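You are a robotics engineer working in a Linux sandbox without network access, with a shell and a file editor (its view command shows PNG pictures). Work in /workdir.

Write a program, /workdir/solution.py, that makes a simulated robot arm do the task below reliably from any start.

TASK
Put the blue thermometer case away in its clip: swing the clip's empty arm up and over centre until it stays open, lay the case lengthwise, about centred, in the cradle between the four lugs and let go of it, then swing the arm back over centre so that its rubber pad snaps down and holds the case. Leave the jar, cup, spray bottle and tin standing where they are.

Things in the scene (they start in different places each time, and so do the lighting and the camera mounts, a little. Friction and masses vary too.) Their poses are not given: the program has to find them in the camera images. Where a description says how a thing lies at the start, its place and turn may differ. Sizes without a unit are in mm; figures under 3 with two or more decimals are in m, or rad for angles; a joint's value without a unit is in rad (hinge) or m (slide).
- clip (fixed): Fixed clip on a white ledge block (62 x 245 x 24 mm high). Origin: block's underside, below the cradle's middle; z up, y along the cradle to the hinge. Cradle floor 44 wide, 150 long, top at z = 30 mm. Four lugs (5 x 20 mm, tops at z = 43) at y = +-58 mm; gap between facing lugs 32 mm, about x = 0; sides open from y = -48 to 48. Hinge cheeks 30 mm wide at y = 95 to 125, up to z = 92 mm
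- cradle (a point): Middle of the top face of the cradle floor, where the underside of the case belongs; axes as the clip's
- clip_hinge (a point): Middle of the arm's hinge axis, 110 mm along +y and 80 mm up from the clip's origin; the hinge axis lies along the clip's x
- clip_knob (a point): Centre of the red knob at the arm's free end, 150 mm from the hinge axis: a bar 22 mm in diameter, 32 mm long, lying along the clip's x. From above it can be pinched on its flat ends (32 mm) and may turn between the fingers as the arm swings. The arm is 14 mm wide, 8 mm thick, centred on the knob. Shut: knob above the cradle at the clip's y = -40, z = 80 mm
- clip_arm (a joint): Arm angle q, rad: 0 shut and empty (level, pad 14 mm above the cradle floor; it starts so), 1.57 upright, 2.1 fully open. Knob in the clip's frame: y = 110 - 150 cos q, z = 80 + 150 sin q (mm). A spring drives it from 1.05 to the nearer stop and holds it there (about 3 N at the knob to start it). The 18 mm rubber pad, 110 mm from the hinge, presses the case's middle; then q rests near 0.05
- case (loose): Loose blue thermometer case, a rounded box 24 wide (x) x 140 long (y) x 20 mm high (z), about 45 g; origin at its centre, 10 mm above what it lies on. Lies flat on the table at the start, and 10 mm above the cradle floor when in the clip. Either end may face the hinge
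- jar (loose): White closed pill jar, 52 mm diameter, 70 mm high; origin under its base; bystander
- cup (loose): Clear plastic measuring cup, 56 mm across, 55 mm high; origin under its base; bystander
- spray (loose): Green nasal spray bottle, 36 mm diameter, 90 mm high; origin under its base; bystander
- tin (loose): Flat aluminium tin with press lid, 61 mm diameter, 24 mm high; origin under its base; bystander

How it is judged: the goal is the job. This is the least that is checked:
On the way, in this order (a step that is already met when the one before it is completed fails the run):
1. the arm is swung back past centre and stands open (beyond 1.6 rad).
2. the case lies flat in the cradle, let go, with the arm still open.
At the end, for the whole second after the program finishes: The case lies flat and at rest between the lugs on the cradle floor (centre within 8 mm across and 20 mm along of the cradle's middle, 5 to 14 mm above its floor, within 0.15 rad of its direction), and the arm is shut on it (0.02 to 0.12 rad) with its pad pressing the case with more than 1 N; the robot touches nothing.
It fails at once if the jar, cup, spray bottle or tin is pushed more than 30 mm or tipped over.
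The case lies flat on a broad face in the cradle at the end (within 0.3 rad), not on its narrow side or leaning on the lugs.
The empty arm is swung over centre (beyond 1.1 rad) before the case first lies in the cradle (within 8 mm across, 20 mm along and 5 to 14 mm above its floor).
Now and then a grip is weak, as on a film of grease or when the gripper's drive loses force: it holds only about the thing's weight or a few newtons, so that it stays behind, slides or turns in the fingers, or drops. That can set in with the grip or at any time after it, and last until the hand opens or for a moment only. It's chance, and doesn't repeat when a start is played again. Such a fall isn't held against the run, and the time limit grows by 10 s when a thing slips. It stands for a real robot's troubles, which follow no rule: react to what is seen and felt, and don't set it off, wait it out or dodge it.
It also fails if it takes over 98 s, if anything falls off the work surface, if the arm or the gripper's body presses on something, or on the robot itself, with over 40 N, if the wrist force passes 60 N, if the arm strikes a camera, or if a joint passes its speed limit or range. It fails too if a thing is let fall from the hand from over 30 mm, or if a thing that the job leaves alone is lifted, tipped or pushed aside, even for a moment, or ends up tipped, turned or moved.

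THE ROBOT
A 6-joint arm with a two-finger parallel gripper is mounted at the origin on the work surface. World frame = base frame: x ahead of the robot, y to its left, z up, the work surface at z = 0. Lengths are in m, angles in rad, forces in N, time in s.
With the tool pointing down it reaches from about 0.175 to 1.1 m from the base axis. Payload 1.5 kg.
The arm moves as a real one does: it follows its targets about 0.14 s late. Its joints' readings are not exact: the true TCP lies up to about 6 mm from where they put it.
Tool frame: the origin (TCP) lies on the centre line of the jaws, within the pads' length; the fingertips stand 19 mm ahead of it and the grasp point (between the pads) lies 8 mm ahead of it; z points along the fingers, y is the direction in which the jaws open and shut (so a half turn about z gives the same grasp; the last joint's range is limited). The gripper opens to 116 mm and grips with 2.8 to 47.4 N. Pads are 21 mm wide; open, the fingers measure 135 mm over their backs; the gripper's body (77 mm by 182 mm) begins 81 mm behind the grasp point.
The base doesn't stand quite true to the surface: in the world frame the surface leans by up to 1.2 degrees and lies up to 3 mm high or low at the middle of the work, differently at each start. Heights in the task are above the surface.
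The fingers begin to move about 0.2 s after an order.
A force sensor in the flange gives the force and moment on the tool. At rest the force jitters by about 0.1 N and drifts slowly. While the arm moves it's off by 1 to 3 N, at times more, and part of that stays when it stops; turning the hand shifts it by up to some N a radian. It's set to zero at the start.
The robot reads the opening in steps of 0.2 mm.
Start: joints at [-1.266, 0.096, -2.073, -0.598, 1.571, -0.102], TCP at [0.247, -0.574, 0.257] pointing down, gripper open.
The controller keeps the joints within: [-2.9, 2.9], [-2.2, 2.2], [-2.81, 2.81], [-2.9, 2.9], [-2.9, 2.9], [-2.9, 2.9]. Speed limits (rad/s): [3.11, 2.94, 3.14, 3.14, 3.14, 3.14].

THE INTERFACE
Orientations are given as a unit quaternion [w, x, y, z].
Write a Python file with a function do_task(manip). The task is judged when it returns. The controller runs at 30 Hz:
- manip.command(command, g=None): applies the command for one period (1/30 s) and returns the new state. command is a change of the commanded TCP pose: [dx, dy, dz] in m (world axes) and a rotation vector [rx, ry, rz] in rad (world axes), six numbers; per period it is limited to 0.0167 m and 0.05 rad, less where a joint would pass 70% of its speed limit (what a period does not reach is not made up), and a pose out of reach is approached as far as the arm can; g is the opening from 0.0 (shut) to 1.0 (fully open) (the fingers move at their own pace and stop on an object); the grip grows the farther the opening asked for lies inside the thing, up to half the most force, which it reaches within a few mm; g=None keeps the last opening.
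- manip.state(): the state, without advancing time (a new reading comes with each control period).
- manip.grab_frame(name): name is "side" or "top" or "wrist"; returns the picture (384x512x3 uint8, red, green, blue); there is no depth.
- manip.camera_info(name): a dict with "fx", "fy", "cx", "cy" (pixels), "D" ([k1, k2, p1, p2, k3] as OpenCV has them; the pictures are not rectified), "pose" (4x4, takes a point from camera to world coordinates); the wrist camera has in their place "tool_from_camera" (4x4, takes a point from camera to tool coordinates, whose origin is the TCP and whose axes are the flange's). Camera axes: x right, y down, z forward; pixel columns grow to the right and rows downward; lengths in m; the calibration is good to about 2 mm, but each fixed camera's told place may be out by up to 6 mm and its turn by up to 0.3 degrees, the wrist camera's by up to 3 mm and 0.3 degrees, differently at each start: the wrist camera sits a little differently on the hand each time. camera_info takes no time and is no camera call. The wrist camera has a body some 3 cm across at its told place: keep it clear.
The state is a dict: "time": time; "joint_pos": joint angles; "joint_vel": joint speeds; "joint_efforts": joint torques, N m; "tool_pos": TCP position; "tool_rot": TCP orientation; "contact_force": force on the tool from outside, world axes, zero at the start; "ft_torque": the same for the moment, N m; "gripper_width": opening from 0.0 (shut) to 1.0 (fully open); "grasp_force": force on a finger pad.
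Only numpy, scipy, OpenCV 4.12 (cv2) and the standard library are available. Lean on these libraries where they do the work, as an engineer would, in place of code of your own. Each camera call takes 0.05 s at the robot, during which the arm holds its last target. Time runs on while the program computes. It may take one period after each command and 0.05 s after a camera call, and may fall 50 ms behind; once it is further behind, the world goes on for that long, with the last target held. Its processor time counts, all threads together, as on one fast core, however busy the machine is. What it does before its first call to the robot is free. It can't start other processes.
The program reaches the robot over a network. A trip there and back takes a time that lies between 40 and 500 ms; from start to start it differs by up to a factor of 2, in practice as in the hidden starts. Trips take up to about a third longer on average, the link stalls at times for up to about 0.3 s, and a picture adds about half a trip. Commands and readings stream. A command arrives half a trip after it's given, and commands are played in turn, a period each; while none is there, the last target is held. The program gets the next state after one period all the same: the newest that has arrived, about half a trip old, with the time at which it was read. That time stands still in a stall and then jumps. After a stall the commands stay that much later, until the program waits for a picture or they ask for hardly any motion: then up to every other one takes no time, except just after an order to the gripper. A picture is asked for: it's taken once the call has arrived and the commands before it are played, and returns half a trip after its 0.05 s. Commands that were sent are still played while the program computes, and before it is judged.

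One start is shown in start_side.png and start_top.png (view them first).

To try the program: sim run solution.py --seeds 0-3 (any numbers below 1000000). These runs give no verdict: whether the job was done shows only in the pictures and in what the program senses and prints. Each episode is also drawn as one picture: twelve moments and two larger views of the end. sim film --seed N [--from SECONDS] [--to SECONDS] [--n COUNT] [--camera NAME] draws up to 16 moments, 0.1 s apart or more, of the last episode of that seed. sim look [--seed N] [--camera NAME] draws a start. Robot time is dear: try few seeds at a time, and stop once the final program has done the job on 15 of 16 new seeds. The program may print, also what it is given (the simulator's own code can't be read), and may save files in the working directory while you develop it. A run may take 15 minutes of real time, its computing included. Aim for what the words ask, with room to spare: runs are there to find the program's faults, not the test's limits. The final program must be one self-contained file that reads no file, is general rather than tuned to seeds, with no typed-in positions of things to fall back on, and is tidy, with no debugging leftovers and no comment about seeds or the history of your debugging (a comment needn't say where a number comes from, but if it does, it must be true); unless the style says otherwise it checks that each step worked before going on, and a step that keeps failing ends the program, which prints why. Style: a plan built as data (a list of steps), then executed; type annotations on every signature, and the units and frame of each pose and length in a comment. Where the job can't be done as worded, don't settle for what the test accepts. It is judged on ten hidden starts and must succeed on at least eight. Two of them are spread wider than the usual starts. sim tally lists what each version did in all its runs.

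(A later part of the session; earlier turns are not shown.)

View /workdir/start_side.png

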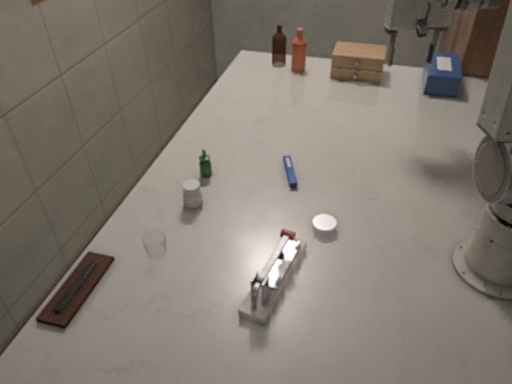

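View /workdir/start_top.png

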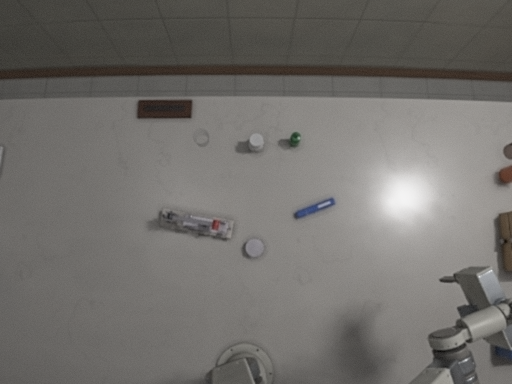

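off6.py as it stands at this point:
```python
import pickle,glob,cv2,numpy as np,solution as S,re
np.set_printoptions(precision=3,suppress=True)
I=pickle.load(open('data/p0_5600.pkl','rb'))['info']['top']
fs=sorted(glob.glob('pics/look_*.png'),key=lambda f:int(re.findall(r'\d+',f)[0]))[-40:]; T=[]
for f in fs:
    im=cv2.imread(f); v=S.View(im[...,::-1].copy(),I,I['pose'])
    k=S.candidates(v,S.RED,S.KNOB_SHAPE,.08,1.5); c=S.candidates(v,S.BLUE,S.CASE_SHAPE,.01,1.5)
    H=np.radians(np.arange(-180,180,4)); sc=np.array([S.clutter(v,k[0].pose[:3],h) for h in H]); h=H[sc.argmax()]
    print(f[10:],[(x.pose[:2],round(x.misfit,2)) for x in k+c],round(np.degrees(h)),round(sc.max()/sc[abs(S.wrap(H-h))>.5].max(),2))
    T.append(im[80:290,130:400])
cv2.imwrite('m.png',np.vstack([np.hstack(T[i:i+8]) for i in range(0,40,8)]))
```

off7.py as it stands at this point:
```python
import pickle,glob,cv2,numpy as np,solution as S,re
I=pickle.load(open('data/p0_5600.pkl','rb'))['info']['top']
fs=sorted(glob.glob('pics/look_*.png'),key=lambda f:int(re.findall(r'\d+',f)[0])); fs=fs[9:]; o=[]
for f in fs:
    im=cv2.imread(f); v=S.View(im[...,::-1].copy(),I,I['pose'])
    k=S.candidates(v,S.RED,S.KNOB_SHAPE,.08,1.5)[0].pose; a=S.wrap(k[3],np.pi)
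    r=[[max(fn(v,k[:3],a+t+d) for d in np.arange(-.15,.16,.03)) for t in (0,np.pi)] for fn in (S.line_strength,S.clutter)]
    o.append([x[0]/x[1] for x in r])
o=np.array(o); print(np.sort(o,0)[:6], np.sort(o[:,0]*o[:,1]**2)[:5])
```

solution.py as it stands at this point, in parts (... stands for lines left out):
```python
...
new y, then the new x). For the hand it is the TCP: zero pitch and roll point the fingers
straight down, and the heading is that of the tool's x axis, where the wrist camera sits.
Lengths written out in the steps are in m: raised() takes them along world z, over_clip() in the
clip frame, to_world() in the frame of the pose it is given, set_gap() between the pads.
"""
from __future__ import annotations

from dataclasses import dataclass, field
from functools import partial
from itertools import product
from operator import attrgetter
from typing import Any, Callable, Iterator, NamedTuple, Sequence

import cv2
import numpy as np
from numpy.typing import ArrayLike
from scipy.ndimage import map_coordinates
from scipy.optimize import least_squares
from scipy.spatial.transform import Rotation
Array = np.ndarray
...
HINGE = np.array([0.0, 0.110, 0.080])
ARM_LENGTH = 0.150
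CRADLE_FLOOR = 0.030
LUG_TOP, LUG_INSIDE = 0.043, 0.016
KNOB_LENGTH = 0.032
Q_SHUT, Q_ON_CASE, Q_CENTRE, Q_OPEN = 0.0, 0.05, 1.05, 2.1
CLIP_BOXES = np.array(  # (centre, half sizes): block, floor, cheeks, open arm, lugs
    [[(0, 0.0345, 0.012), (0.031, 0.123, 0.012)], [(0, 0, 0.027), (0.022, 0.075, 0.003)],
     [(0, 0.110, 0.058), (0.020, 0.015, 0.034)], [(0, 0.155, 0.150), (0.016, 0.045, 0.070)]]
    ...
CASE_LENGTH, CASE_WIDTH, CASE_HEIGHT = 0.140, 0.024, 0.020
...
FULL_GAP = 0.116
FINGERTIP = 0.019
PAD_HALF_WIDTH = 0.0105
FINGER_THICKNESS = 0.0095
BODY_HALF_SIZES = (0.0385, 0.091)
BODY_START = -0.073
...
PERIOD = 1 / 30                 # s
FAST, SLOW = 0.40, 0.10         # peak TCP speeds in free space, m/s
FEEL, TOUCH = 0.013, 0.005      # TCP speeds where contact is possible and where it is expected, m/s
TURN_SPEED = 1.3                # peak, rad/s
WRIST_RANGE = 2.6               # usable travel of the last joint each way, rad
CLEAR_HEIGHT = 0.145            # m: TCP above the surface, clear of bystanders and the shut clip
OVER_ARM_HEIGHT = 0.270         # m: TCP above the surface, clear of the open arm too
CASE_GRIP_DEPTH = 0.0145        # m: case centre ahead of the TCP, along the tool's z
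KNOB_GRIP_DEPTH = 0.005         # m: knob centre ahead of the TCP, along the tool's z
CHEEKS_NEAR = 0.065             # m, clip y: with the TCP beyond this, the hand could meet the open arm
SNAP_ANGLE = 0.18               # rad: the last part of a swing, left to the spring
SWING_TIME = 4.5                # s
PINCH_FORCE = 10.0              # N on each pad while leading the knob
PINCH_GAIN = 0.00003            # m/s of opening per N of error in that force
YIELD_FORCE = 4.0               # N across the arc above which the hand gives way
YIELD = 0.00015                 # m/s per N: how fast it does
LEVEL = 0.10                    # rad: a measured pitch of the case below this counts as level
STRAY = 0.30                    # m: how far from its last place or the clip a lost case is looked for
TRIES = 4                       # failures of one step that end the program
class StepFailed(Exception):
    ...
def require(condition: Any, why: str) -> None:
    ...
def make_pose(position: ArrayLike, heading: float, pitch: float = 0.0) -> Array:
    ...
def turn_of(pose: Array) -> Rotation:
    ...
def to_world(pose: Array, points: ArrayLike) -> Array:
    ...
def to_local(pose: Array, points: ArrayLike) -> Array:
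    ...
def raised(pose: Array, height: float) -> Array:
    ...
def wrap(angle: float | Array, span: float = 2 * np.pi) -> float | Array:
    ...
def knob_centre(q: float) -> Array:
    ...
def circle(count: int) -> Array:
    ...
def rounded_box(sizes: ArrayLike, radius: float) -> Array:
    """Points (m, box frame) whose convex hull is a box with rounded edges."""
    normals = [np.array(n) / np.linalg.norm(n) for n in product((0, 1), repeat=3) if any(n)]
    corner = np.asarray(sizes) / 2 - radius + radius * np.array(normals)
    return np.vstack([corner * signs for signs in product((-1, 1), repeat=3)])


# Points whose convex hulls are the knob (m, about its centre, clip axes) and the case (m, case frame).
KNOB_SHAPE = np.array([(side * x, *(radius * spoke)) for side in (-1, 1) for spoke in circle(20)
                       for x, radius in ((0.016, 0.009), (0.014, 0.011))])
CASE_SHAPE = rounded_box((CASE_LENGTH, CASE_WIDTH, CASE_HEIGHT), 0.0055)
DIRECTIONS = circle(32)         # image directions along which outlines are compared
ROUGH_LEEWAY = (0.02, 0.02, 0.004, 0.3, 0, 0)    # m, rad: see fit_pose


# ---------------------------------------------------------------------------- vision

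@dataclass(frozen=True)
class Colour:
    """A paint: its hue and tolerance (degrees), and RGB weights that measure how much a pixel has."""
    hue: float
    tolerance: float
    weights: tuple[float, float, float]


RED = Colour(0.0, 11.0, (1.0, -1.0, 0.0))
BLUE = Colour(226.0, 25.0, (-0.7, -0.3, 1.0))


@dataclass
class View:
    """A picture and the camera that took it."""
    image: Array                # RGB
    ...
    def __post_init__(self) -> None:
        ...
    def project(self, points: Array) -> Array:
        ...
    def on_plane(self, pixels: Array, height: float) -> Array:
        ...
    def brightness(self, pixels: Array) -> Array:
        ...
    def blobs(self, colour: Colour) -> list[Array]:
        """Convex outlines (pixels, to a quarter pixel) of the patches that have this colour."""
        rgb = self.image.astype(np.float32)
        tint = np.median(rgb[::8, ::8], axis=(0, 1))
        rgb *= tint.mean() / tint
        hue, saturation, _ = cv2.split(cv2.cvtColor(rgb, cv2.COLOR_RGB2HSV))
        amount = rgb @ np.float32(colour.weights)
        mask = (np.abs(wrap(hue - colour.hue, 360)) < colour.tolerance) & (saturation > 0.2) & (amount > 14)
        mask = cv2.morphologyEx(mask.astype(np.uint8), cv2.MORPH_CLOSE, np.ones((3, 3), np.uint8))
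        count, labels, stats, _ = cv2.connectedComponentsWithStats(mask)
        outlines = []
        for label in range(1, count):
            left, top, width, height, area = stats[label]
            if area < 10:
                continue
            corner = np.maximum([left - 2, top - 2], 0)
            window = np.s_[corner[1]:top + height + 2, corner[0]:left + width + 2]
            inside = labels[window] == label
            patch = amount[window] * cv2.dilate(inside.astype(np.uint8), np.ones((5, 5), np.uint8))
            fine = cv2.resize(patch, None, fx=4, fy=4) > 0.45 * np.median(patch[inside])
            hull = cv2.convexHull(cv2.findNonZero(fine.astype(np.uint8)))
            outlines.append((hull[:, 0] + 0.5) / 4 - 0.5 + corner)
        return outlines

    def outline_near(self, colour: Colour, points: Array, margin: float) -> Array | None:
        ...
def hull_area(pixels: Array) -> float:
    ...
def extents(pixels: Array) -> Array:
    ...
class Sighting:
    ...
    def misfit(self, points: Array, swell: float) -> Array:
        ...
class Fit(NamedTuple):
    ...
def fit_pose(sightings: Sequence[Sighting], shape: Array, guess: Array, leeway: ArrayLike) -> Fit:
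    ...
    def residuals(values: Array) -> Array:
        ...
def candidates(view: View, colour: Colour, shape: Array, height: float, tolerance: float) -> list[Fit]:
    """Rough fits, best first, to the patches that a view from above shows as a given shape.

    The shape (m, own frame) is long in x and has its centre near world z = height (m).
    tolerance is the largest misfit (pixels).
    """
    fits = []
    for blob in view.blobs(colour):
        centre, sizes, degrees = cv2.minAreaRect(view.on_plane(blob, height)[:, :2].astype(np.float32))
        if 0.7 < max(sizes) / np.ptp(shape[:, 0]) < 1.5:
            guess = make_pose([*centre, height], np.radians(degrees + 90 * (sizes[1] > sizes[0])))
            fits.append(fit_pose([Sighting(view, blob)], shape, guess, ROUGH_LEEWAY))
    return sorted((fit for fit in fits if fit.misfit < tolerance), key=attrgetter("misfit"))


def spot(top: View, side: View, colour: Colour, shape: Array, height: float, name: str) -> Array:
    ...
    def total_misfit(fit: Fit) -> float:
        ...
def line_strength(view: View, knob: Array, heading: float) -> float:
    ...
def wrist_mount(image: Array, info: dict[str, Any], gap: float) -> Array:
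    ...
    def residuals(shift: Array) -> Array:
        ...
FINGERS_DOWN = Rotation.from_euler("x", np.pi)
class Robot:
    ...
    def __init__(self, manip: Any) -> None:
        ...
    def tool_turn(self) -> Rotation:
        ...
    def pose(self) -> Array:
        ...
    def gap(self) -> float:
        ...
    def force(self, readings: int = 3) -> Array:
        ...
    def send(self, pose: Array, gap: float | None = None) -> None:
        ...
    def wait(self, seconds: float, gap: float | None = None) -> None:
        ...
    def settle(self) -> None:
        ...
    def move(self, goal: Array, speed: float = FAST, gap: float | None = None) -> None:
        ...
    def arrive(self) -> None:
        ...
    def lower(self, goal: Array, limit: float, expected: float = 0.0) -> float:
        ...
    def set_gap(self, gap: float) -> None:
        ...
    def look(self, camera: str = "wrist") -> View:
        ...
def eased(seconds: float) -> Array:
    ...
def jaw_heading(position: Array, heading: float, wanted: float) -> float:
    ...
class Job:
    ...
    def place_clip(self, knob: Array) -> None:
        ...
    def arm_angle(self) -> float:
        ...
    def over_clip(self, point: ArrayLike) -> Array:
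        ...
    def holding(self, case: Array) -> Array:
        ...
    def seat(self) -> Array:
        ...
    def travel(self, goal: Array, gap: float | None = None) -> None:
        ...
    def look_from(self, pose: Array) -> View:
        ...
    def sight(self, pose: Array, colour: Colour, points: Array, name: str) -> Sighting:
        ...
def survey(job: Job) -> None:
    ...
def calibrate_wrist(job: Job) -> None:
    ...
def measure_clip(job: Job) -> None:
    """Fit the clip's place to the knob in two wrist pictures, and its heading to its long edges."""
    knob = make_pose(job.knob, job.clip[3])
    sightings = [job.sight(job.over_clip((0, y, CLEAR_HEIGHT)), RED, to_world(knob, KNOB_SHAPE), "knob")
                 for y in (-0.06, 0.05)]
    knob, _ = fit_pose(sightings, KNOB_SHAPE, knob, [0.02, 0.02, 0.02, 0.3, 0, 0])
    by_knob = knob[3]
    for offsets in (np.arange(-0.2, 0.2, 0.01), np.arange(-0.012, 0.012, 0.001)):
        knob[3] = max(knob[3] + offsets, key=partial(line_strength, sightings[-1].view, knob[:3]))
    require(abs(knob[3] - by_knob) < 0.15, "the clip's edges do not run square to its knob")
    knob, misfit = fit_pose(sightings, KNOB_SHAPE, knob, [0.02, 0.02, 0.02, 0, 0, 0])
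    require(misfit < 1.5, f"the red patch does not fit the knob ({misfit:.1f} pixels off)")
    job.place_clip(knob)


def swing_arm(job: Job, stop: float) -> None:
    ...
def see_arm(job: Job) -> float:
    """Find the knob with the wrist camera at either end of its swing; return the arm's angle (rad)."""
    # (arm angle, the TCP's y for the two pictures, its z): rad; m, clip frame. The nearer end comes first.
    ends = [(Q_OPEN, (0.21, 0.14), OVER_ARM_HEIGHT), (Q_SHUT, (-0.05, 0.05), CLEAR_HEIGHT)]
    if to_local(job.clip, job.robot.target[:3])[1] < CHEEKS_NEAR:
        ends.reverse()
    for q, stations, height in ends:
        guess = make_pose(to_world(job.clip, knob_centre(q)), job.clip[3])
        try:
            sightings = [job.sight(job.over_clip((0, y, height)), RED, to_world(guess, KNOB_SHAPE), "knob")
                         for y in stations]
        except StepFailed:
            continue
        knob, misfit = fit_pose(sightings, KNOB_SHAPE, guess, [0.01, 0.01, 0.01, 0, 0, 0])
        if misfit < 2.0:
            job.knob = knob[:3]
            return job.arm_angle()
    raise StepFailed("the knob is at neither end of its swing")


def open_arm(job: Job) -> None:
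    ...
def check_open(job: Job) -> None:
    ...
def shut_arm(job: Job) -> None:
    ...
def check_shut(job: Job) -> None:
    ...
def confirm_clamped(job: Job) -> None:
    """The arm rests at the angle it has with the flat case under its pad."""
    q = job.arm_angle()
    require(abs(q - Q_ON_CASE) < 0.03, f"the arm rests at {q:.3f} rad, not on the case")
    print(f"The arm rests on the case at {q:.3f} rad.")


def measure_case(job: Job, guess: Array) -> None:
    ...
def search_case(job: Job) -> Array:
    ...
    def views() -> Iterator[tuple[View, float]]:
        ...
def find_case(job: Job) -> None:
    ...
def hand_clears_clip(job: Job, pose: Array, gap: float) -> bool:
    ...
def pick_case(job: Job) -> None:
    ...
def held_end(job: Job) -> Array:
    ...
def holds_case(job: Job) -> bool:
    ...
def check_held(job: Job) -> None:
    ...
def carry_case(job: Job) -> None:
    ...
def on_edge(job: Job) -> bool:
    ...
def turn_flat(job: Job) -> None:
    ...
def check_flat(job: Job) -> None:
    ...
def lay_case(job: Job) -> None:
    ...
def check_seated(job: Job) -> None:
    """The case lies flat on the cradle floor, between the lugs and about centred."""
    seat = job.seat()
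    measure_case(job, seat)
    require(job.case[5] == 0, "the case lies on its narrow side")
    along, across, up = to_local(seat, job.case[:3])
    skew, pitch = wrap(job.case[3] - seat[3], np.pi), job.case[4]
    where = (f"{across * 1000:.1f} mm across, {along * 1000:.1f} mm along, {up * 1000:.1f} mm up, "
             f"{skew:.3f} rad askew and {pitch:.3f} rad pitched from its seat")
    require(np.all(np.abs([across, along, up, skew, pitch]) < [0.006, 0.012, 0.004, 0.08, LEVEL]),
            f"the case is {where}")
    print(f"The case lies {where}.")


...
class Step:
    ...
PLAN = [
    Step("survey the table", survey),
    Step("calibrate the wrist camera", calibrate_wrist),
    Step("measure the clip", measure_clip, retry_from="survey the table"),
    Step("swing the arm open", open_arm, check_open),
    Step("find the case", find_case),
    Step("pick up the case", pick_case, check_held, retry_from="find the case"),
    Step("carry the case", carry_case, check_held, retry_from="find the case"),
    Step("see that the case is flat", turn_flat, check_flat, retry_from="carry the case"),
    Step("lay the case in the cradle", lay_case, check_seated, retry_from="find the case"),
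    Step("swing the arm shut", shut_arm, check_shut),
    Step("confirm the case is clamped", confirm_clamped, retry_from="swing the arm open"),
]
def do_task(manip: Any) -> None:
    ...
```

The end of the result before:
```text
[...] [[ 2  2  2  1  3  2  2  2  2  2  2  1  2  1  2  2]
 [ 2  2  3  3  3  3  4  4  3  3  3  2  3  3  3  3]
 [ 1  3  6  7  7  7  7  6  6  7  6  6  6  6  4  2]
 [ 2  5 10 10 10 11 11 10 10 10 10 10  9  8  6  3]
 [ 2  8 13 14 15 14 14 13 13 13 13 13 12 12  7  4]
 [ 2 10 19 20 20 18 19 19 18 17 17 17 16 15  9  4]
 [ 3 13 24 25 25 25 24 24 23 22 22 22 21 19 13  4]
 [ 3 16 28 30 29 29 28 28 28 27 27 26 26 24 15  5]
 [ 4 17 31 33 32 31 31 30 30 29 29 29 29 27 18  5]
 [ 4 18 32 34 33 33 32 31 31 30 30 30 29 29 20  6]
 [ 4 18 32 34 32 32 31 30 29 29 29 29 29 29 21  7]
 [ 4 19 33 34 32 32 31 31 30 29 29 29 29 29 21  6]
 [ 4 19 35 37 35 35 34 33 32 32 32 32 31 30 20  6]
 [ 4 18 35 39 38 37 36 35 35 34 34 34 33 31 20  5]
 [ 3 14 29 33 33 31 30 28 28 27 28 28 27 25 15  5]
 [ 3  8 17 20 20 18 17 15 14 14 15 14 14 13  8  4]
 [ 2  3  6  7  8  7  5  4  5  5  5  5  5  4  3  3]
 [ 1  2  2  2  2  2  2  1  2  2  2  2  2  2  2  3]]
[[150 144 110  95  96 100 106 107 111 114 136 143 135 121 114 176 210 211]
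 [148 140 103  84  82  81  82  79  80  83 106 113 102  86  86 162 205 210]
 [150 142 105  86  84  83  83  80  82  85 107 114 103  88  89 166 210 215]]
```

```bash
cd /workdir; python3 - <<'E'
s=open('solution.py').read()
def rep(a,b,n=1):
    global s
    assert s.count(a)==n,(a,s.count(a)); s=s.replace(a,b)
rep('''    """A paint: its hue and tolerance (degrees), and RGB weights that measure how much a pixel has."""
    hue: float
    tolerance: float
    weights: tuple[float, float, float]
''','''    """How to tell a paint in a picture."""
    hue: float                              # degrees
    tolerance: float                        # degrees
    weights: tuple[float, float, float]     # of red, green and blue: the amount of it in a pixel
    edge: float                             # share of a patch's amount at its outline; low where glare pales it
''')
rep("(1.0, -1.0, 0.0))","(1.0, -1.0, 0.0), 0.27)")
rep("(-0.7, -0.3, 1.0))","(-0.7, -0.3, 1.0), 0.45)")
rep("> 0.45 * np.median","> colour.edge * np.median")
rep("saturation > 0.2)","saturation > 0.12)")
rep("[left - 2, top - 2]","[left - 4, top - 4]")
rep("top + height + 2, corner[0]:left + width + 2]","top + height + 4, corner[0]:left + width + 4]")
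rep("np.ones((5, 5), np.uint8)","np.ones((9, 9), np.uint8)")
rep('require(abs(q - Q_ON_CASE) < 0.03,','require(0.015 < q < 0.105,')
rep('''    require(np.all(np.abs([across, along, up, skew, pitch]) < [0.006, 0.012, 0.004, 0.08, LEVEL]),
            f"the case is {where}")''','''    require(up < 0.0045 and np.all(np.abs([across, along, skew, pitch]) < [0.006, 0.012, 0.08, LEVEL]),
            f"the case is {where}")''')
open('solution.py','w').write(s)
E
python3 off8.py; sed -i 's/^    H=np.radians.*$//; s/,round(np.degrees(h)).*$/,round(np.degrees(S.wrap(k[0].pose[3],np.pi))))/; s/\[-40:\]/[9:]/' off6.py; python3 off6.py | sed 's/array//g'
```

```text
r000 knob z 82.3 [(0.0, 0.32), (8.5, 0.31)] case [(-31.5, 0.15, 0.39), (-0.1, 0.25, 0.51), (0.7, 1.09, 1.18)]
r001 knob z 81.3 [(0.0, 0.31), (8.8, 0.36)] case [(-33.8, 0.23, 0.47), (0.6, 0.26, 0.45)]
r002 knob z 85.2 [(0.0, 0.39), (7.8, 0.5)] case [(-27.6, 0.38, 0.47), (-1.2, 0.23, 0.41)]
r003 knob z 81.5 [(0.0, 0.4), (8.3, 0.29)] case [(-25.4, 0.4, 0.54), (1.6, 0.2, 0.42)]
r004 knob z 84.9 [(0.0, 0.34), (8.4, 0.3)] case [(-31.6, 0.17, 0.29), (1.5, 0.26, 0.42)]
r005 knob z 81.3 [(0.0, 0.37), (8.3, 0.35)] case [(-35.9, 0.24, 0.28), (-0.9, 0.31, 0.39)]
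r006 knob z 84.1 [(0.0, 0.31), (7.8, 0.34)] case [(-30.1, 0.16, 0.32), (0.4, 0.22, 0.4)]
r007 knob z 81.5 [(0.0, 0.4), (8.6, 0.3)] case [(-25.3, 0.28, 0.44), (1.7, 0.2, 0.42)]
r008 knob z 81.3 [(0.0, 0.32), (8.7, 0.35)] case [(-33.4, 0.32, 0.48), (-33.8, 0.2, 0.39), (0.2, 0.24, 0.4)]
r009 knob z 84.7 [(0.0, 0.33), (-1.0, 0.47)] case [(-33.8, 0.37, 0.54)]
r010 knob z 81.7 [(0.0, 0.43), (8.0, 0.35)] case [(-27.1, 0.3, 0.43), (-28.5, 0.18, 0.32), (-2.0, 0.24, 0.36)]
r011 knob z 83.8 [(0.0, 0.38), (8.0, 0.37)] case [(-30.0, 0.16, 0.33), (-30.6, 0.16, 0.36), (1.5, 0.19, 0.34), (0.6, 0.26, 0.45)]
r012 knob z 80.8 [(0.0, 0.29)] case [(-24.6, 0.36, 0.49), (-21.7, 0.46, 0.2), (-20.5, 0.45, 0.19), (-20.3, 0.45, 0.21)]
r013 knob z 79.7 [(0.0, 0.32), (8.2, 0.28)] case [(-29.2, 0.24, 0.36), (1.1, 0.2, 0.37), (0.2, 0.17, 0.36)]
r014 knob z 80.8 [(0.0, 0.28), (8.8, 0.32)] case [(-22.7, 0.5, 0.23), (1.0, 0.2, 0.4)]
r015 knob z 80.3 [(0.0, 0.45), (7.6, 0.37)] case [(-23.5, 0.33, 0.49), (-12.8, 0.29, 0.42), (-0.3, 0.22, 0.36)]
r016 knob z 84.9 [(0.0, 0.33), (-1.8, 0.59), (7.1, 0.51)] case [(-34.5, 0.32, 0.51), (0.1, 0.3, 0.49)]
r017 knob z 80.7 [(0.0, 0.29), (9.3, 0.32)] case [(-24.1, 0.53, 0.25), (-22.1, 0.59, 0.31), (-22.2, 0.55, 0.28), (0.9, 0.21, 0.4)]
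r018 knob z 82.3 [(0.0, 0.34), (8.7, 0.39)] case [(-31.5, 0.29, 0.32), (-0.7, 0.26, 0.46), (-0.6, 0.23, 0.35), (-1.1, 0.3, 0.43)]
r019 knob z 85.8 [(0.0, 0.75)] case [(-30.9, 0.2, 0.42), (-2.7, 0.31, 0.58)]
10.png [(([ 0.562, -0.064]), 0.19), (([ 0.527, -0.296]), 0.16)] -23
Traceback (most recent call last):
  File "/workdir/off6.py", line 9, in <module>
    print(f[10:],[(x.pose[:2],round(x.misfit,2)) for x in k+c],round(np.degrees(S.wrap(k[0].pose[3],np.pi))))
                                                                                       ~^^^
IndexError: list index out of range
```

```bash
cd /workdir; python3 - <<'E'
s=open('solution.py').read()
def rep(a,b,n=1):
    global s
    assert s.count(a)==n,(a,s.count(a)); s=s.replace(a,b)
rep("    edge: float                             # share of a patch's amount at its outline; low where glare pales it","    edge: float = 0.45                      # share of a patch's amount at which its outline is drawn")
rep("(1.0, -1.0, 0.0), 0.27)","(1.0, -1.0, 0.0))\nRED_CLOSE = replace(RED, edge=0.27)         # for the wrist camera, in which glare pales the knob's rim")
rep("(-0.7, -0.3, 1.0), 0.45)","(-0.7, -0.3, 1.0))")
rep("import dataclass, field","import dataclass, field, replace")
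rep("CLEAR_HEIGHT)), RED, to_world(knob","CLEAR_HEIGHT)), RED_CLOSE, to_world(knob")
rep("height)), RED, to_world(guess","height)), RED_CLOSE, to_world(guess")
rep("if 0.7 < max(sizes) / np.ptp(shape[:, 0]) < 1.5:","if 0.7 < max(sizes) / np.ptp(shape[:, 0]) < 1.7:")
open('solution.py','w').write(s)
E
python3 off6.py | sed 's/array//g'; python3 off7.py 2>&1 | tail -1; sed -i 's/for fn in (S.line_strength,S.clutter)/for fn in (S.line_strength,S.line_strength)/' off7.py; python3 off7.py; awk 'length>120' solution.py
```

```text
10.png [(([ 0.562, -0.064]), 0.24), (([ 0.527, -0.296]), 0.16)] -23
11.png [(([0.632, 0.1  ]), 0.16), (([ 0.478, -0.329]), 0.19)] 17
12.png [(([ 0.618, -0.005]), 0.18), (([ 0.462, -0.162]), 0.17)] -16
13.png [(([ 0.645, -0.093]), 0.18), (([ 0.445, -0.346]), 0.22)] -2
14.png [(([0.503, 0.118]), 0.22), (([ 0.543, -0.14 ]), 0.18)] -15
15.png [(([ 0.568, -0.023]), 0.22), (([ 0.508, -0.362]), 0.18)] -11
16.png [(([0.53 , 0.005]), 0.2), (([ 0.516, -0.247]), 0.21)] -6
17.png [(([0.483, 0.078]), 0.23), (([ 0.472, -0.294]), 0.21)] -15
18.png [(([0.453, 0.02 ]), 0.24), (([ 0.491, -0.344]), 0.22)] 8
19.png [(([ 0.654, -0.102]), 0.18), (([ 0.496, -0.193]), 0.19)] 7
20.png [(([ 0.523, -0.08 ]), 0.22), (([ 0.464, -0.394]), 0.14)] -14
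21.png [(([ 0.621, -0.028]), 0.21), (([ 0.476, -0.277]), 0.19)] -17
22.png [(([ 0.614, -0.09 ]), 0.18), (([ 0.607, -0.328]), 0.19)] -18
23.png [(([ 0.677, -0.034]), 0.15), (([ 0.427, -0.177]), 0.18)] 1
24.png [(([0.545, 0.073]), 0.19), (([ 0.546, -0.123]), 0.17)] -12
25.png [(([0.55 , 0.007]), 0.19), (([ 0.609, -0.321]), 0.17)] 16
26.png [(([0.629, 0.007]), 0.18), (([ 0.556, -0.263]), 0.16)] -16
27.png [(([0.607, 0.086]), 0.18), (([ 0.555, -0.249]), 0.18)] -1
28.png [(([0.527, 0.06 ]), 0.21), (([ 0.68 , -0.177]), 0.15)] -3
29.png [(([ 0.478, -0.043]), 0.22), (([ 0.428, -0.298]), 0.19)] 5
30.png [(([ 0.515, -0.072]), 0.22), (([ 0.576, -0.346]), 0.15)] -6
31.png [(([0.478, 0.04 ]), 0.21), (([ 0.437, -0.277]), 0.19)] -3
32.png [(([ 0.538, -0.016]), 0.2), (([ 0.386, -0.319]), 0.2)] -2
33.png [(([ 0.428, -0.059]), 0.24), (([ 0.47 , -0.369]), 0.19)] 5
34.png [(([0.412, 0.098]), 0.24), (([ 0.51, -0.25]), 0.2)] -17
35.png [(([ 0.564, -0.082]), 0.18), (([ 0.576, -0.3  ]), 0.17)] 3
36.png [(([ 0.688, -0.137]), 0.17), (([ 0.571, -0.256]), 0.2)] 12
37.png [(([ 0.622, -0.008]), 0.2), (([ 0.381, -0.266]), 0.19)] 9
38.png [(([0.628, 0.092]), 0.18), (([ 0.551, -0.193]), 0.17)] 17
39.png [(([0.491, 0.066]), 0.22), (([ 0.382, -0.221]), 0.16)] -4
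40.png [(([0.608, 0.059]), 0.19), (([ 0.463, -0.219]), 0.15), (([ 0.038, -0.877]), 1.39)] -14
41.png [(([0.458, 0.135]), 0.23), (([ 0.469, -0.252]), 0.18)] -14
42.png [(([ 0.582, -0.115]), 0.2), (([ 0.445, -0.154]), 0.18)] 4
43.png [(([ 0.64 , -0.114]), 0.17), (([ 0.482, -0.247]), 0.18)] 3
44.png [(([ 0.567, -0.065]), 0.19), (([ 0.582, -0.275]), 0.18)] -9
45.png [(([0.618, 0.037]), 0.2), (([ 0.537, -0.17 ]), 0.16)] -14
46.png [(([0.667, 0.107]), 0.17), (([ 0.652, -0.157]), 0.17)] 6
47.png [(([0.652, 0.001]), 0.2), (([ 0.524, -0.172]), 0.15)] -13
48.png [(([0.581, 0.179]), 0.18), (([ 0.55 , -0.313]), 0.19)] 18
49.png [(([ 0.594, -0.106]), 0.2), (([ 0.386, -0.246]), 0.17)] 15
50.png [(([0.65 , 0.106]), 0.18), (([ 0.55 , -0.164]), 0.18)] -3
51.png [(([ 0.437, -0.048]), 0.22), (([ 0.51 , -0.269]), 0.17)] 14
52.png [(([ 0.523, -0.015]), 0.2), (([ 0.627, -0.334]), 0.13)] -5
53.png [(([0.444, 0.112]), 0.23), (([ 0.492, -0.158]), 0.17)] -14
54.png [(([ 0.436, -0.   ]), 0.22), (([ 0.554, -0.274]), 0.18)] 16
55.png [(([0.655, 0.045]), 0.16), (([ 0.585, -0.166]), 0.19)] 5
56.png [(([0.566, 0.088]), 0.19), (([ 0.564, -0.294]), 0.22)] 8
57.png [(([ 0.49 , -0.007]), 0.2), (([ 0.483, -0.21 ]), 0.18)] 19
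58.png [(([ 0.498, -0.023]), 0.2), (([ 0.588, -0.21 ]), 0.16)] -4
59.png [(([ 0.631, -0.121]), 0.19), (([ 0.487, -0.256]), 0.21)] 5
60.png [(([ 0.669, -0.035]), 0.18), (([ 0.523, -0.303]), 0.18)] 16
61.png [(([0.401, 0.112]), 0.2), (([ 0.605, -0.321]), 0.21)] -17
AttributeError: module 'solution' has no attribute 'clutter'
[[3.80887305 3.80887305]
 [3.98428356 3.98428356]
 [4.28045276 4.28045276]
 [4.33630534 4.33630534]
 [4.63631378 4.63631378]
 [4.6778496  4.6778496 ]] [55.25727895 63.24857086 78.42763618 81.53790804 99.6594446 ]
```

```bash
cd /workdir; md5sum solution.py; F='done: \(survey\|calib\|measure\|find\|pick\|carry\|see\|lay\|swing\)\|printed:\|drawn'; sim run solution.py --seeds 200-203 > f2.log; grep -v "$F" f2.log; if [ $(grep -c "done: confirm" f2.log) = 4 ]; then sim run solution.py --seeds 204-207 > f3.log; grep -v "$F" f3.log; fi
```

```text
91b0a97984f2169809f8a41c0bfad933  solution.py
seed 200: ran (52.22 s, 0.14 s of it while the program computed)
  peaks (forces smoothed over 0.04 s; joint_speed as a share of its limit): {'wrist_N': 14.53, 'joint_speed': 0.36}
    The case lies -1.2 mm across, 0.6 mm along, -0.2 mm up, 0.003 rad askew and -0.025 rad pitched from its seat.
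    The arm rests on the case at 0.051 rad.
     50.9 s  done: confirm the case is clamped
seed 201: ran (51.37 s, 0.13 s of it while the program computed)
  peaks (forces smoothed over 0.04 s; joint_speed as a share of its limit): {'wrist_N': 17.02, 'joint_speed': 0.31}
    The case lies -1.4 mm across, 0.4 mm along, -1.2 mm up, 0.000 rad askew and -0.003 rad pitched from its seat.
    The arm rests on the case at 0.057 rad.
     50.0 s  done: confirm the case is clamped
seed 202: ran (52.79 s, 0.13 s of it while the program computed)
  peaks (forces smoothed over 0.04 s; joint_speed as a share of its limit): {'wrist_N': 18.19, 'joint_speed': 0.29}
    The case lies -2.5 mm across, -0.9 mm along, 1.3 mm up, -0.006 rad askew and -0.025 rad pitched from its seat.
    The arm rests on the case at 0.057 rad.
     51.5 s  done: confirm the case is clamped
seed 203: ran (50.78 s, 0.14 s of it while the program computed)
  peaks (forces smoothed over 0.04 s; joint_speed as a share of its limit): {'wrist_N': 14.82, 'joint_speed': 0.46}
    The case lies -1.9 mm across, 1.8 mm along, -0.3 mm up, 0.002 rad askew and -0.026 rad pitched from its seat.
    The arm rests on the case at 0.058 rad.
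     49.5 s  done: confirm the case is clamped
4 run
seed 204: ran (54.1 s, 0.14 s of it while the program computed)
  peaks (forces smoothed over 0.04 s; joint_speed as a share of its limit): {'wrist_N': 18.6, 'joint_speed': 0.39}
    The case lies -0.3 mm across, 1.1 mm along, 0.8 mm up, 0.003 rad askew and -0.014 rad pitched from its seat.
    The arm rests on the case at 0.051 rad.
     52.8 s  done: confirm the case is clamped
seed 205: ran (64.11 s, 0.14 s of it while the program computed)
  peaks (forces smoothed over 0.04 s; joint_speed as a share of its limit): {'wrist_N': 20.91, 'joint_speed': 0.52}
     28.9 s  failed: pick up the case: the case is no longer in the hand
    The case lies -1.1 mm across, 1.2 mm along, -1.6 mm up, -0.004 rad askew and -0.012 rad pitched from its seat.
    The arm rests on the case at 0.057 rad.
     62.8 s  done: confirm the case is clamped
seed 206: ran (50.88 s, 0.13 s of it while the program computed)
  peaks (forces smoothed over 0.04 s; joint_speed as a share of its limit): {'wrist_N': 16.36, 'joint_speed': 0.37}
    The case lies 0.5 mm across, -0.3 mm along, -0.2 mm up, -0.003 rad askew and -0.011 rad pitched from its seat.
    The arm rests on the case at 0.056 rad.
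     49.5 s  done: confirm the case is clamped
seed 207: ran (52.93 s, 0.12 s of it while the program computed)
  peaks (forces smoothed over 0.04 s; joint_speed as a share of its limit): {'wrist_N': 19.87, 'joint_speed': 0.61}
    The case lies -0.7 mm across, 1.1 mm along, -2.3 mm up, -0.004 rad askew and 0.007 rad pitched from its seat.
    The arm rests on the case at 0.057 rad.
     51.6 s  done: confirm the case is clamped
4 run
```

```bash
cd /workdir; F='done: \(survey\|calib\|measure\|find\|pick\|carry\|see\|lay\|swing\)\|printed:\|drawn'; sim run solution.py --seeds 208-211 > f4.log; grep -v "$F" f4.log; if [ $(grep -c "done: confirm" f4.log) = 4 ]; then sim run solution.py --seeds 212-215 > f5.log; grep -v "$F" f5.log; fi
python3 - <<'E'
import re,cv2,numpy as np,glob
fs=[m for f in('f2','f3','f4','f5') if glob.glob(f+'.log') for m in re.findall(r'picture: (\S+)',open(f+'.log').read())]
I=[cv2.imread(f) for f in fs]
A=[cv2.putText(i[675:,:600][20:400,100:500].copy(),f[-7:-4],(5,25),0,.8,(0,255,255),2) for i,f in zip(I,fs)]
B=[cv2.putText(cv2.resize(np.hstack([i[40:200,50:220],i[490:650,950:1120]]),None,fx=1.5,fy=1.5),f[-7:-4],(5,25),0,.8,(0,255,255),2) for i,f in zip(I,fs)]
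for n,X in(('e1',A),('e2',B)): cv2.imwrite(n+'.png',np.vstack([np.hstack(X[k:k+4]) for k in range(0,len(X),4)]))
E
```

View /workdir/e1.png

View /workdir/e2.png

```text
seed 208: ran (54.87 s, 0.12 s of it while the program computed)
  peaks (forces smoothed over 0.04 s; joint_speed as a share of its limit): {'wrist_N': 14.66, 'joint_speed': 0.35}
    The case lies 0.0 mm across, -0.0 mm along, -0.8 mm up, 0.001 rad askew and -0.003 rad pitched from its seat.
    The arm rests on the case at 0.052 rad.
     53.5 s  done: confirm the case is clamped
seed 209: ran (54.72 s, 0.13 s of it while the program computed)
  peaks (forces smoothed over 0.04 s; joint_speed as a share of its limit): {'wrist_N': 16.98, 'joint_speed': 0.61}
    The case lies -0.4 mm across, 0.6 mm along, -0.3 mm up, 0.000 rad askew and -0.036 rad pitched from its seat.
    The arm rests on the case at 0.049 rad.
     53.4 s  done: confirm the case is clamped
seed 210: ran (52.13 s, 0.14 s of it while the program computed)
  peaks (forces smoothed over 0.04 s; joint_speed as a share of its limit): {'wrist_N': 14.65, 'joint_speed': 0.63}
    The case lies -0.8 mm across, 1.2 mm along, -1.2 mm up, 0.004 rad askew and -0.022 rad pitched from its seat.
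    The arm rests on the case at 0.051 rad.
     50.8 s  done: confirm the case is clamped
seed 211: ran (52.14 s, 0.15 s of it while the program computed)
  peaks (forces smoothed over 0.04 s; joint_speed as a share of its limit): {'wrist_N': 18.05, 'joint_speed': 0.3}
    The case lies -1.4 mm across, 1.1 mm along, -0.6 mm up, -0.003 rad askew and -0.026 rad pitched from its seat.
    The arm rests on the case at 0.051 rad.
     50.8 s  done: confirm the case is clamped
4 run
seed 212: ran (52.48 s, 0.13 s of it while the program computed)
  peaks (forces smoothed over 0.04 s; joint_speed as a share of its limit): {'wrist_N': 21.61, 'joint_speed': 0.28}
    The case lies -1.0 mm across, 0.9 mm along, 0.8 mm up, 0.004 rad askew and -0.035 rad pitched from its seat.
    The arm rests on the case at 0.056 rad.
     51.1 s  done: confirm the case is clamped
seed 213: ran (54.28 s, 0.13 s of it while the program computed)
  peaks (forces smoothed over 0.04 s; joint_speed as a share of its limit): {'wrist_N': 22.34, 'joint_speed': 0.34}
    The case lies -1.1 mm across, 0.8 mm along, 0.3 mm up, 0.000 rad askew and -0.033 rad pitched from its seat.
    The arm rests on the case at 0.056 rad.
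     52.9 s  done: confirm the case is clamped
seed 214: ran (50.91 s, 0.12 s of it while the program computed)
  peaks (forces smoothed over 0.04 s; joint_speed as a share of its limit): {'wrist_N': 17.64, 'joint_speed': 0.55}
    The case lies 0.2 mm across, 1.2 mm along, 0.0 mm up, -0.001 rad askew and 0.022 rad pitched from its seat.
    The arm rests on the case at 0.057 rad.
     49.6 s  done: confirm the case is clamped
seed 215: ran (51.74 s, 0.13 s of it while the program computed)
  peaks (forces smoothed over 0.04 s; joint_speed as a share of its limit): {'wrist_N': 29.32, 'joint_speed': 0.33}
    The case lies 1.0 mm across, 1.3 mm along, 1.1 mm up, -0.002 rad askew and -0.040 rad pitched from its seat.
    The arm rests on the case at 0.058 rad.
     50.4 s  done: confirm the case is clamped
4 run
```

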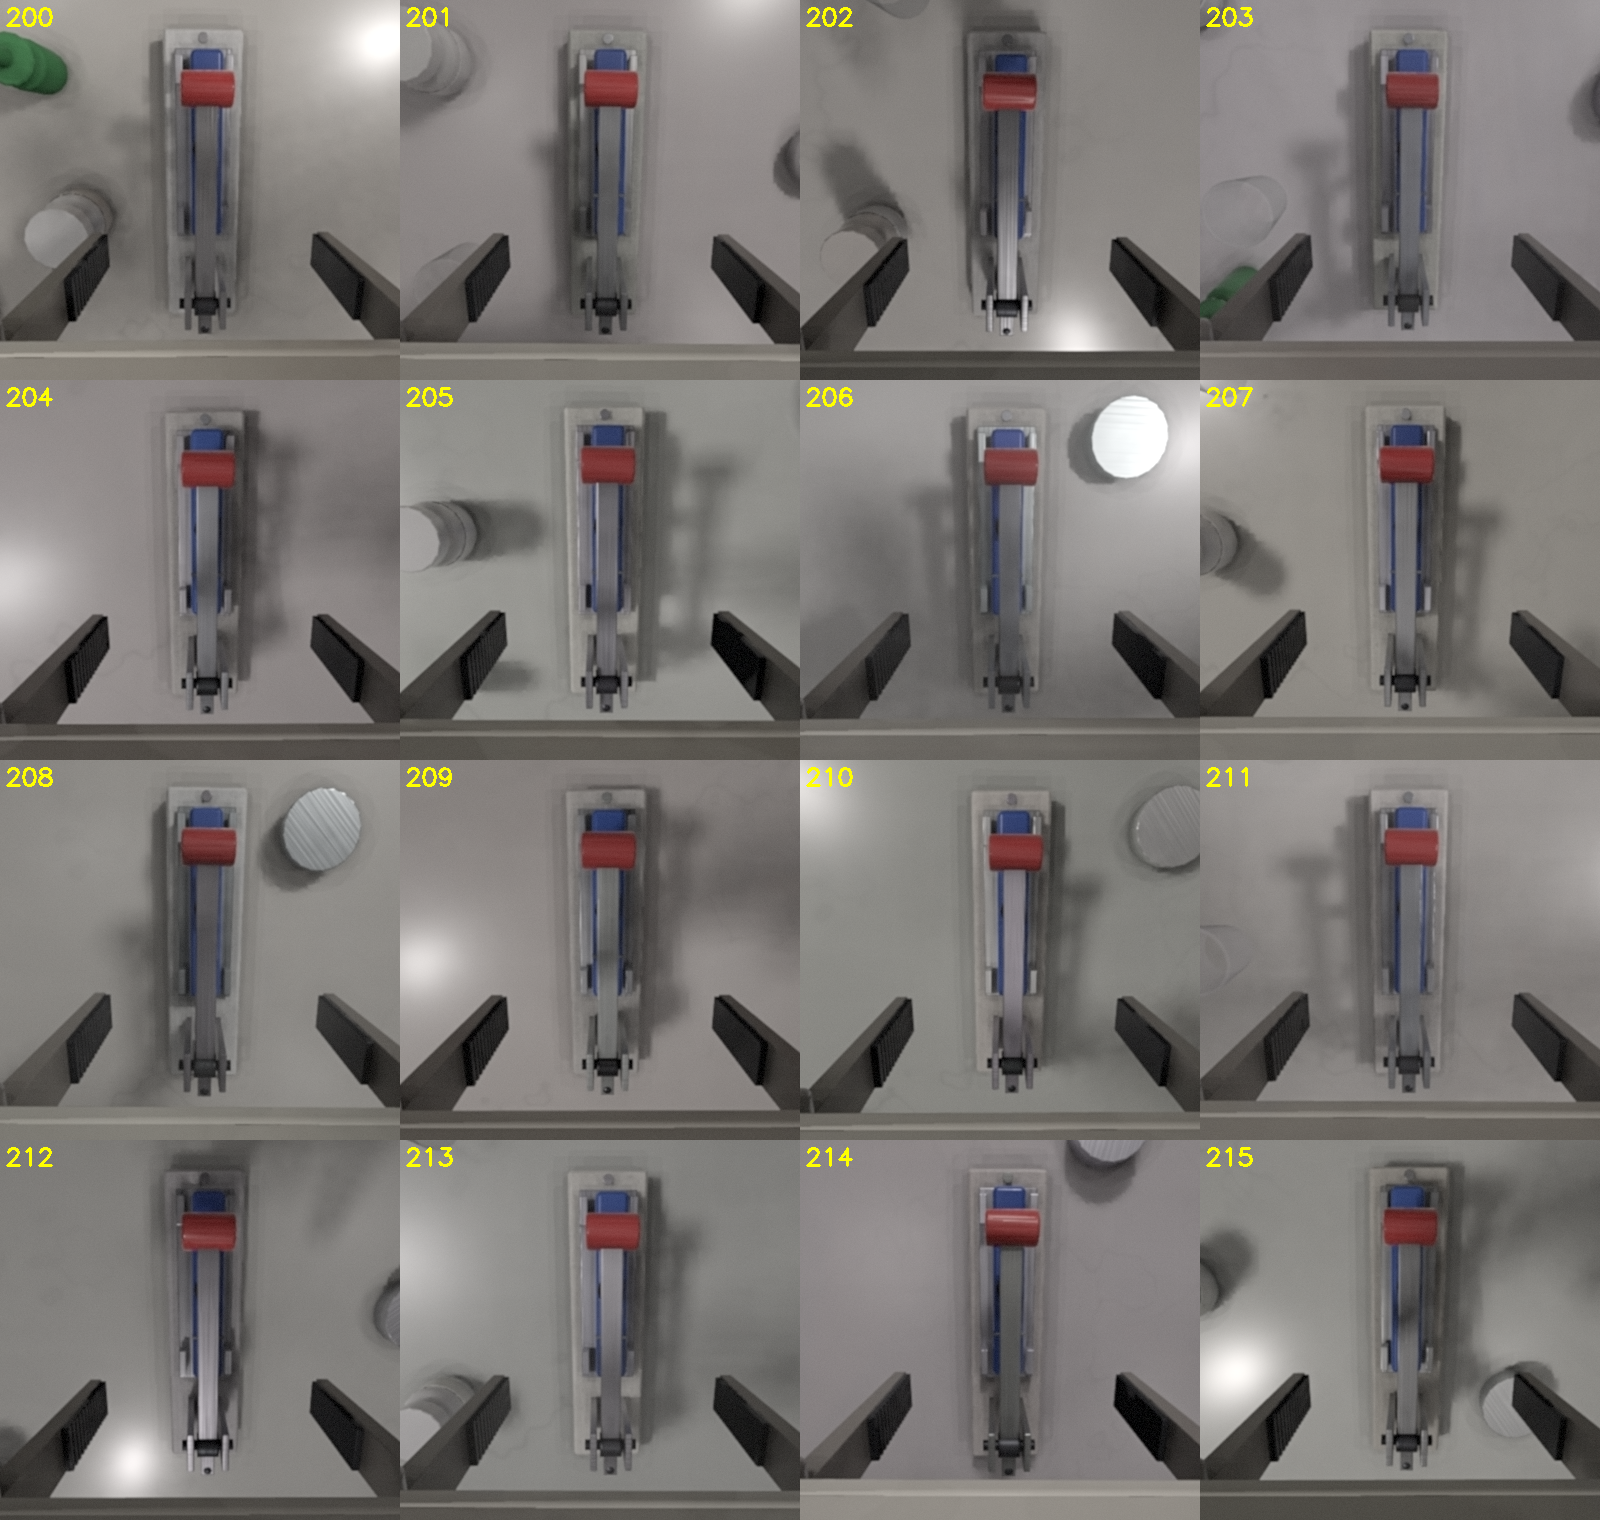

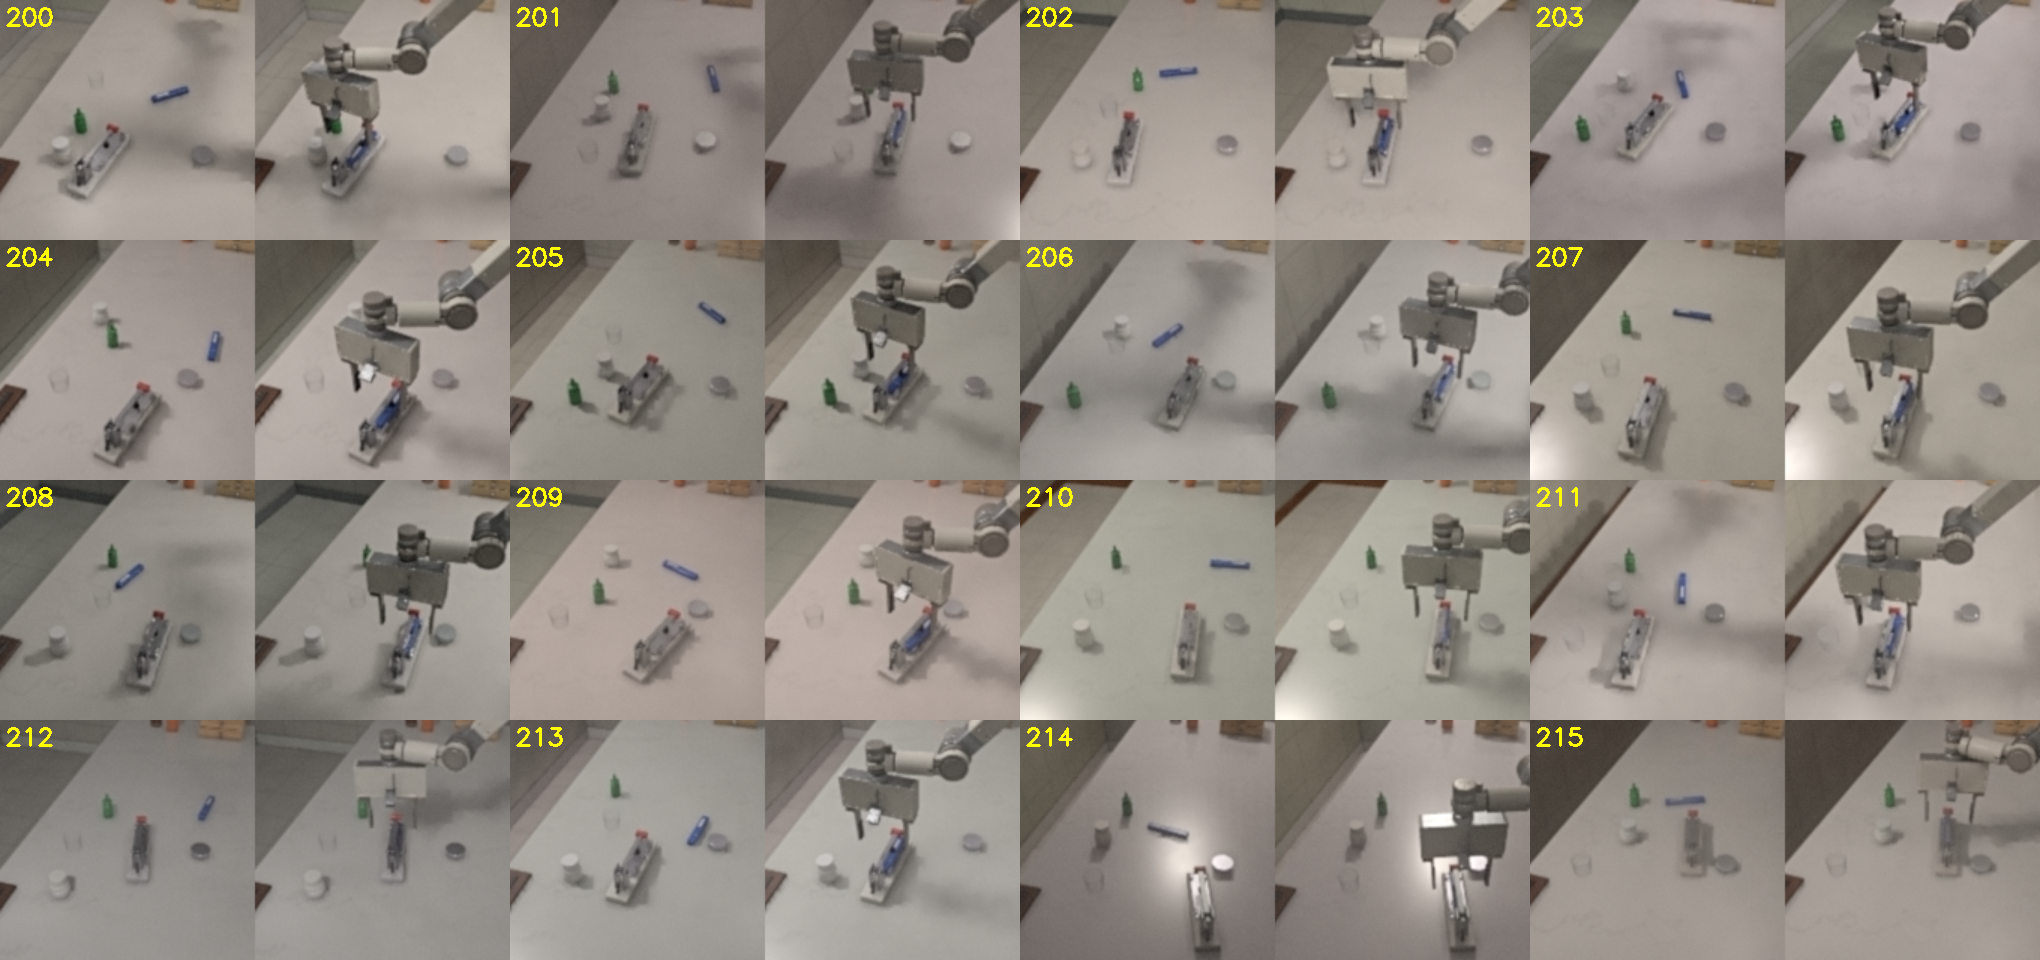

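```bash
cd /workdir; mkdir -p dev; mv off*.py t[1-6].py inj.py dev.py probe.py plot.py sw.py before.txt f?.log data e?.png m*.png p.png p1.png v?.png w.png z*.png dev/; rm -rf __pycache__; ls; md5sum solution.py; grep -n -i "seed\|debug\|open(" solution.py; sim tally
```

```text
dev
pics
solution.py
start_side.png
start_top.png
91b0a97984f2169809f8a41c0bfad933  solution.py
626:def check_open(job: Job) -> None:
version 1, probe.py: 1 runs, on seeds 0; peak wrist force 1 N, highest fall 0 mm, largest shift of a thing to be left alone 0 mm
version 2, probe.py: 3 runs, on seeds 0-2; peak wrist force 1 N, highest fall 0 mm, largest shift of a thing to be left alone 0 mm
version 3, dev.py: 1 runs, on seeds 2; peak wrist force 33 N, highest fall 0 mm, largest shift of a thing to be left alone 0 mm
version 4, dev.py: 8 runs, on seeds 0-1,3-6; peak wrist force 38 N, highest fall 0 mm, largest shift of a thing to be left alone 0 mm
version 5, t1.py: 1 runs, on seeds 3; peak wrist force 15 N, highest fall 0 mm, largest shift of a thing to be left alone 0 mm
version 6, t2.py: 2 runs, on seeds 7; peak wrist force 61 N, highest fall 0 mm, largest shift of a thing to be left alone 0 mm
version 7, t3.py: 1 runs, on seeds 8; peak wrist force 18 N, highest fall 0 mm, largest shift of a thing to be left alone 0 mm
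version 8, t4.py: 6 runs, on seeds 9-12; peak wrist force 28 N, highest fall 63 mm, largest shift of a thing to be left alone 0 mm
version 9, t5.py: 1 runs, on seeds 13; peak wrist force 15 N, highest fall 5 mm, largest shift of a thing to be left alone 0 mm
version 10, solution.py: 4 runs, on seeds 101,106,114,130; peak wrist force 23 N, highest fall 2 mm, largest shift of a thing to be left alone 0 mm
version 11, t6.py: 1 runs, on seeds 106; peak wrist force 16 N, highest fall 1 mm, largest shift of a thing to be left alone 0 mm
version 12, solution.py as it stands: 16 runs, on seeds 200-215; peak wrist force 29 N, highest fall 1 mm, largest shift of a thing to be left alone 0 mm
```

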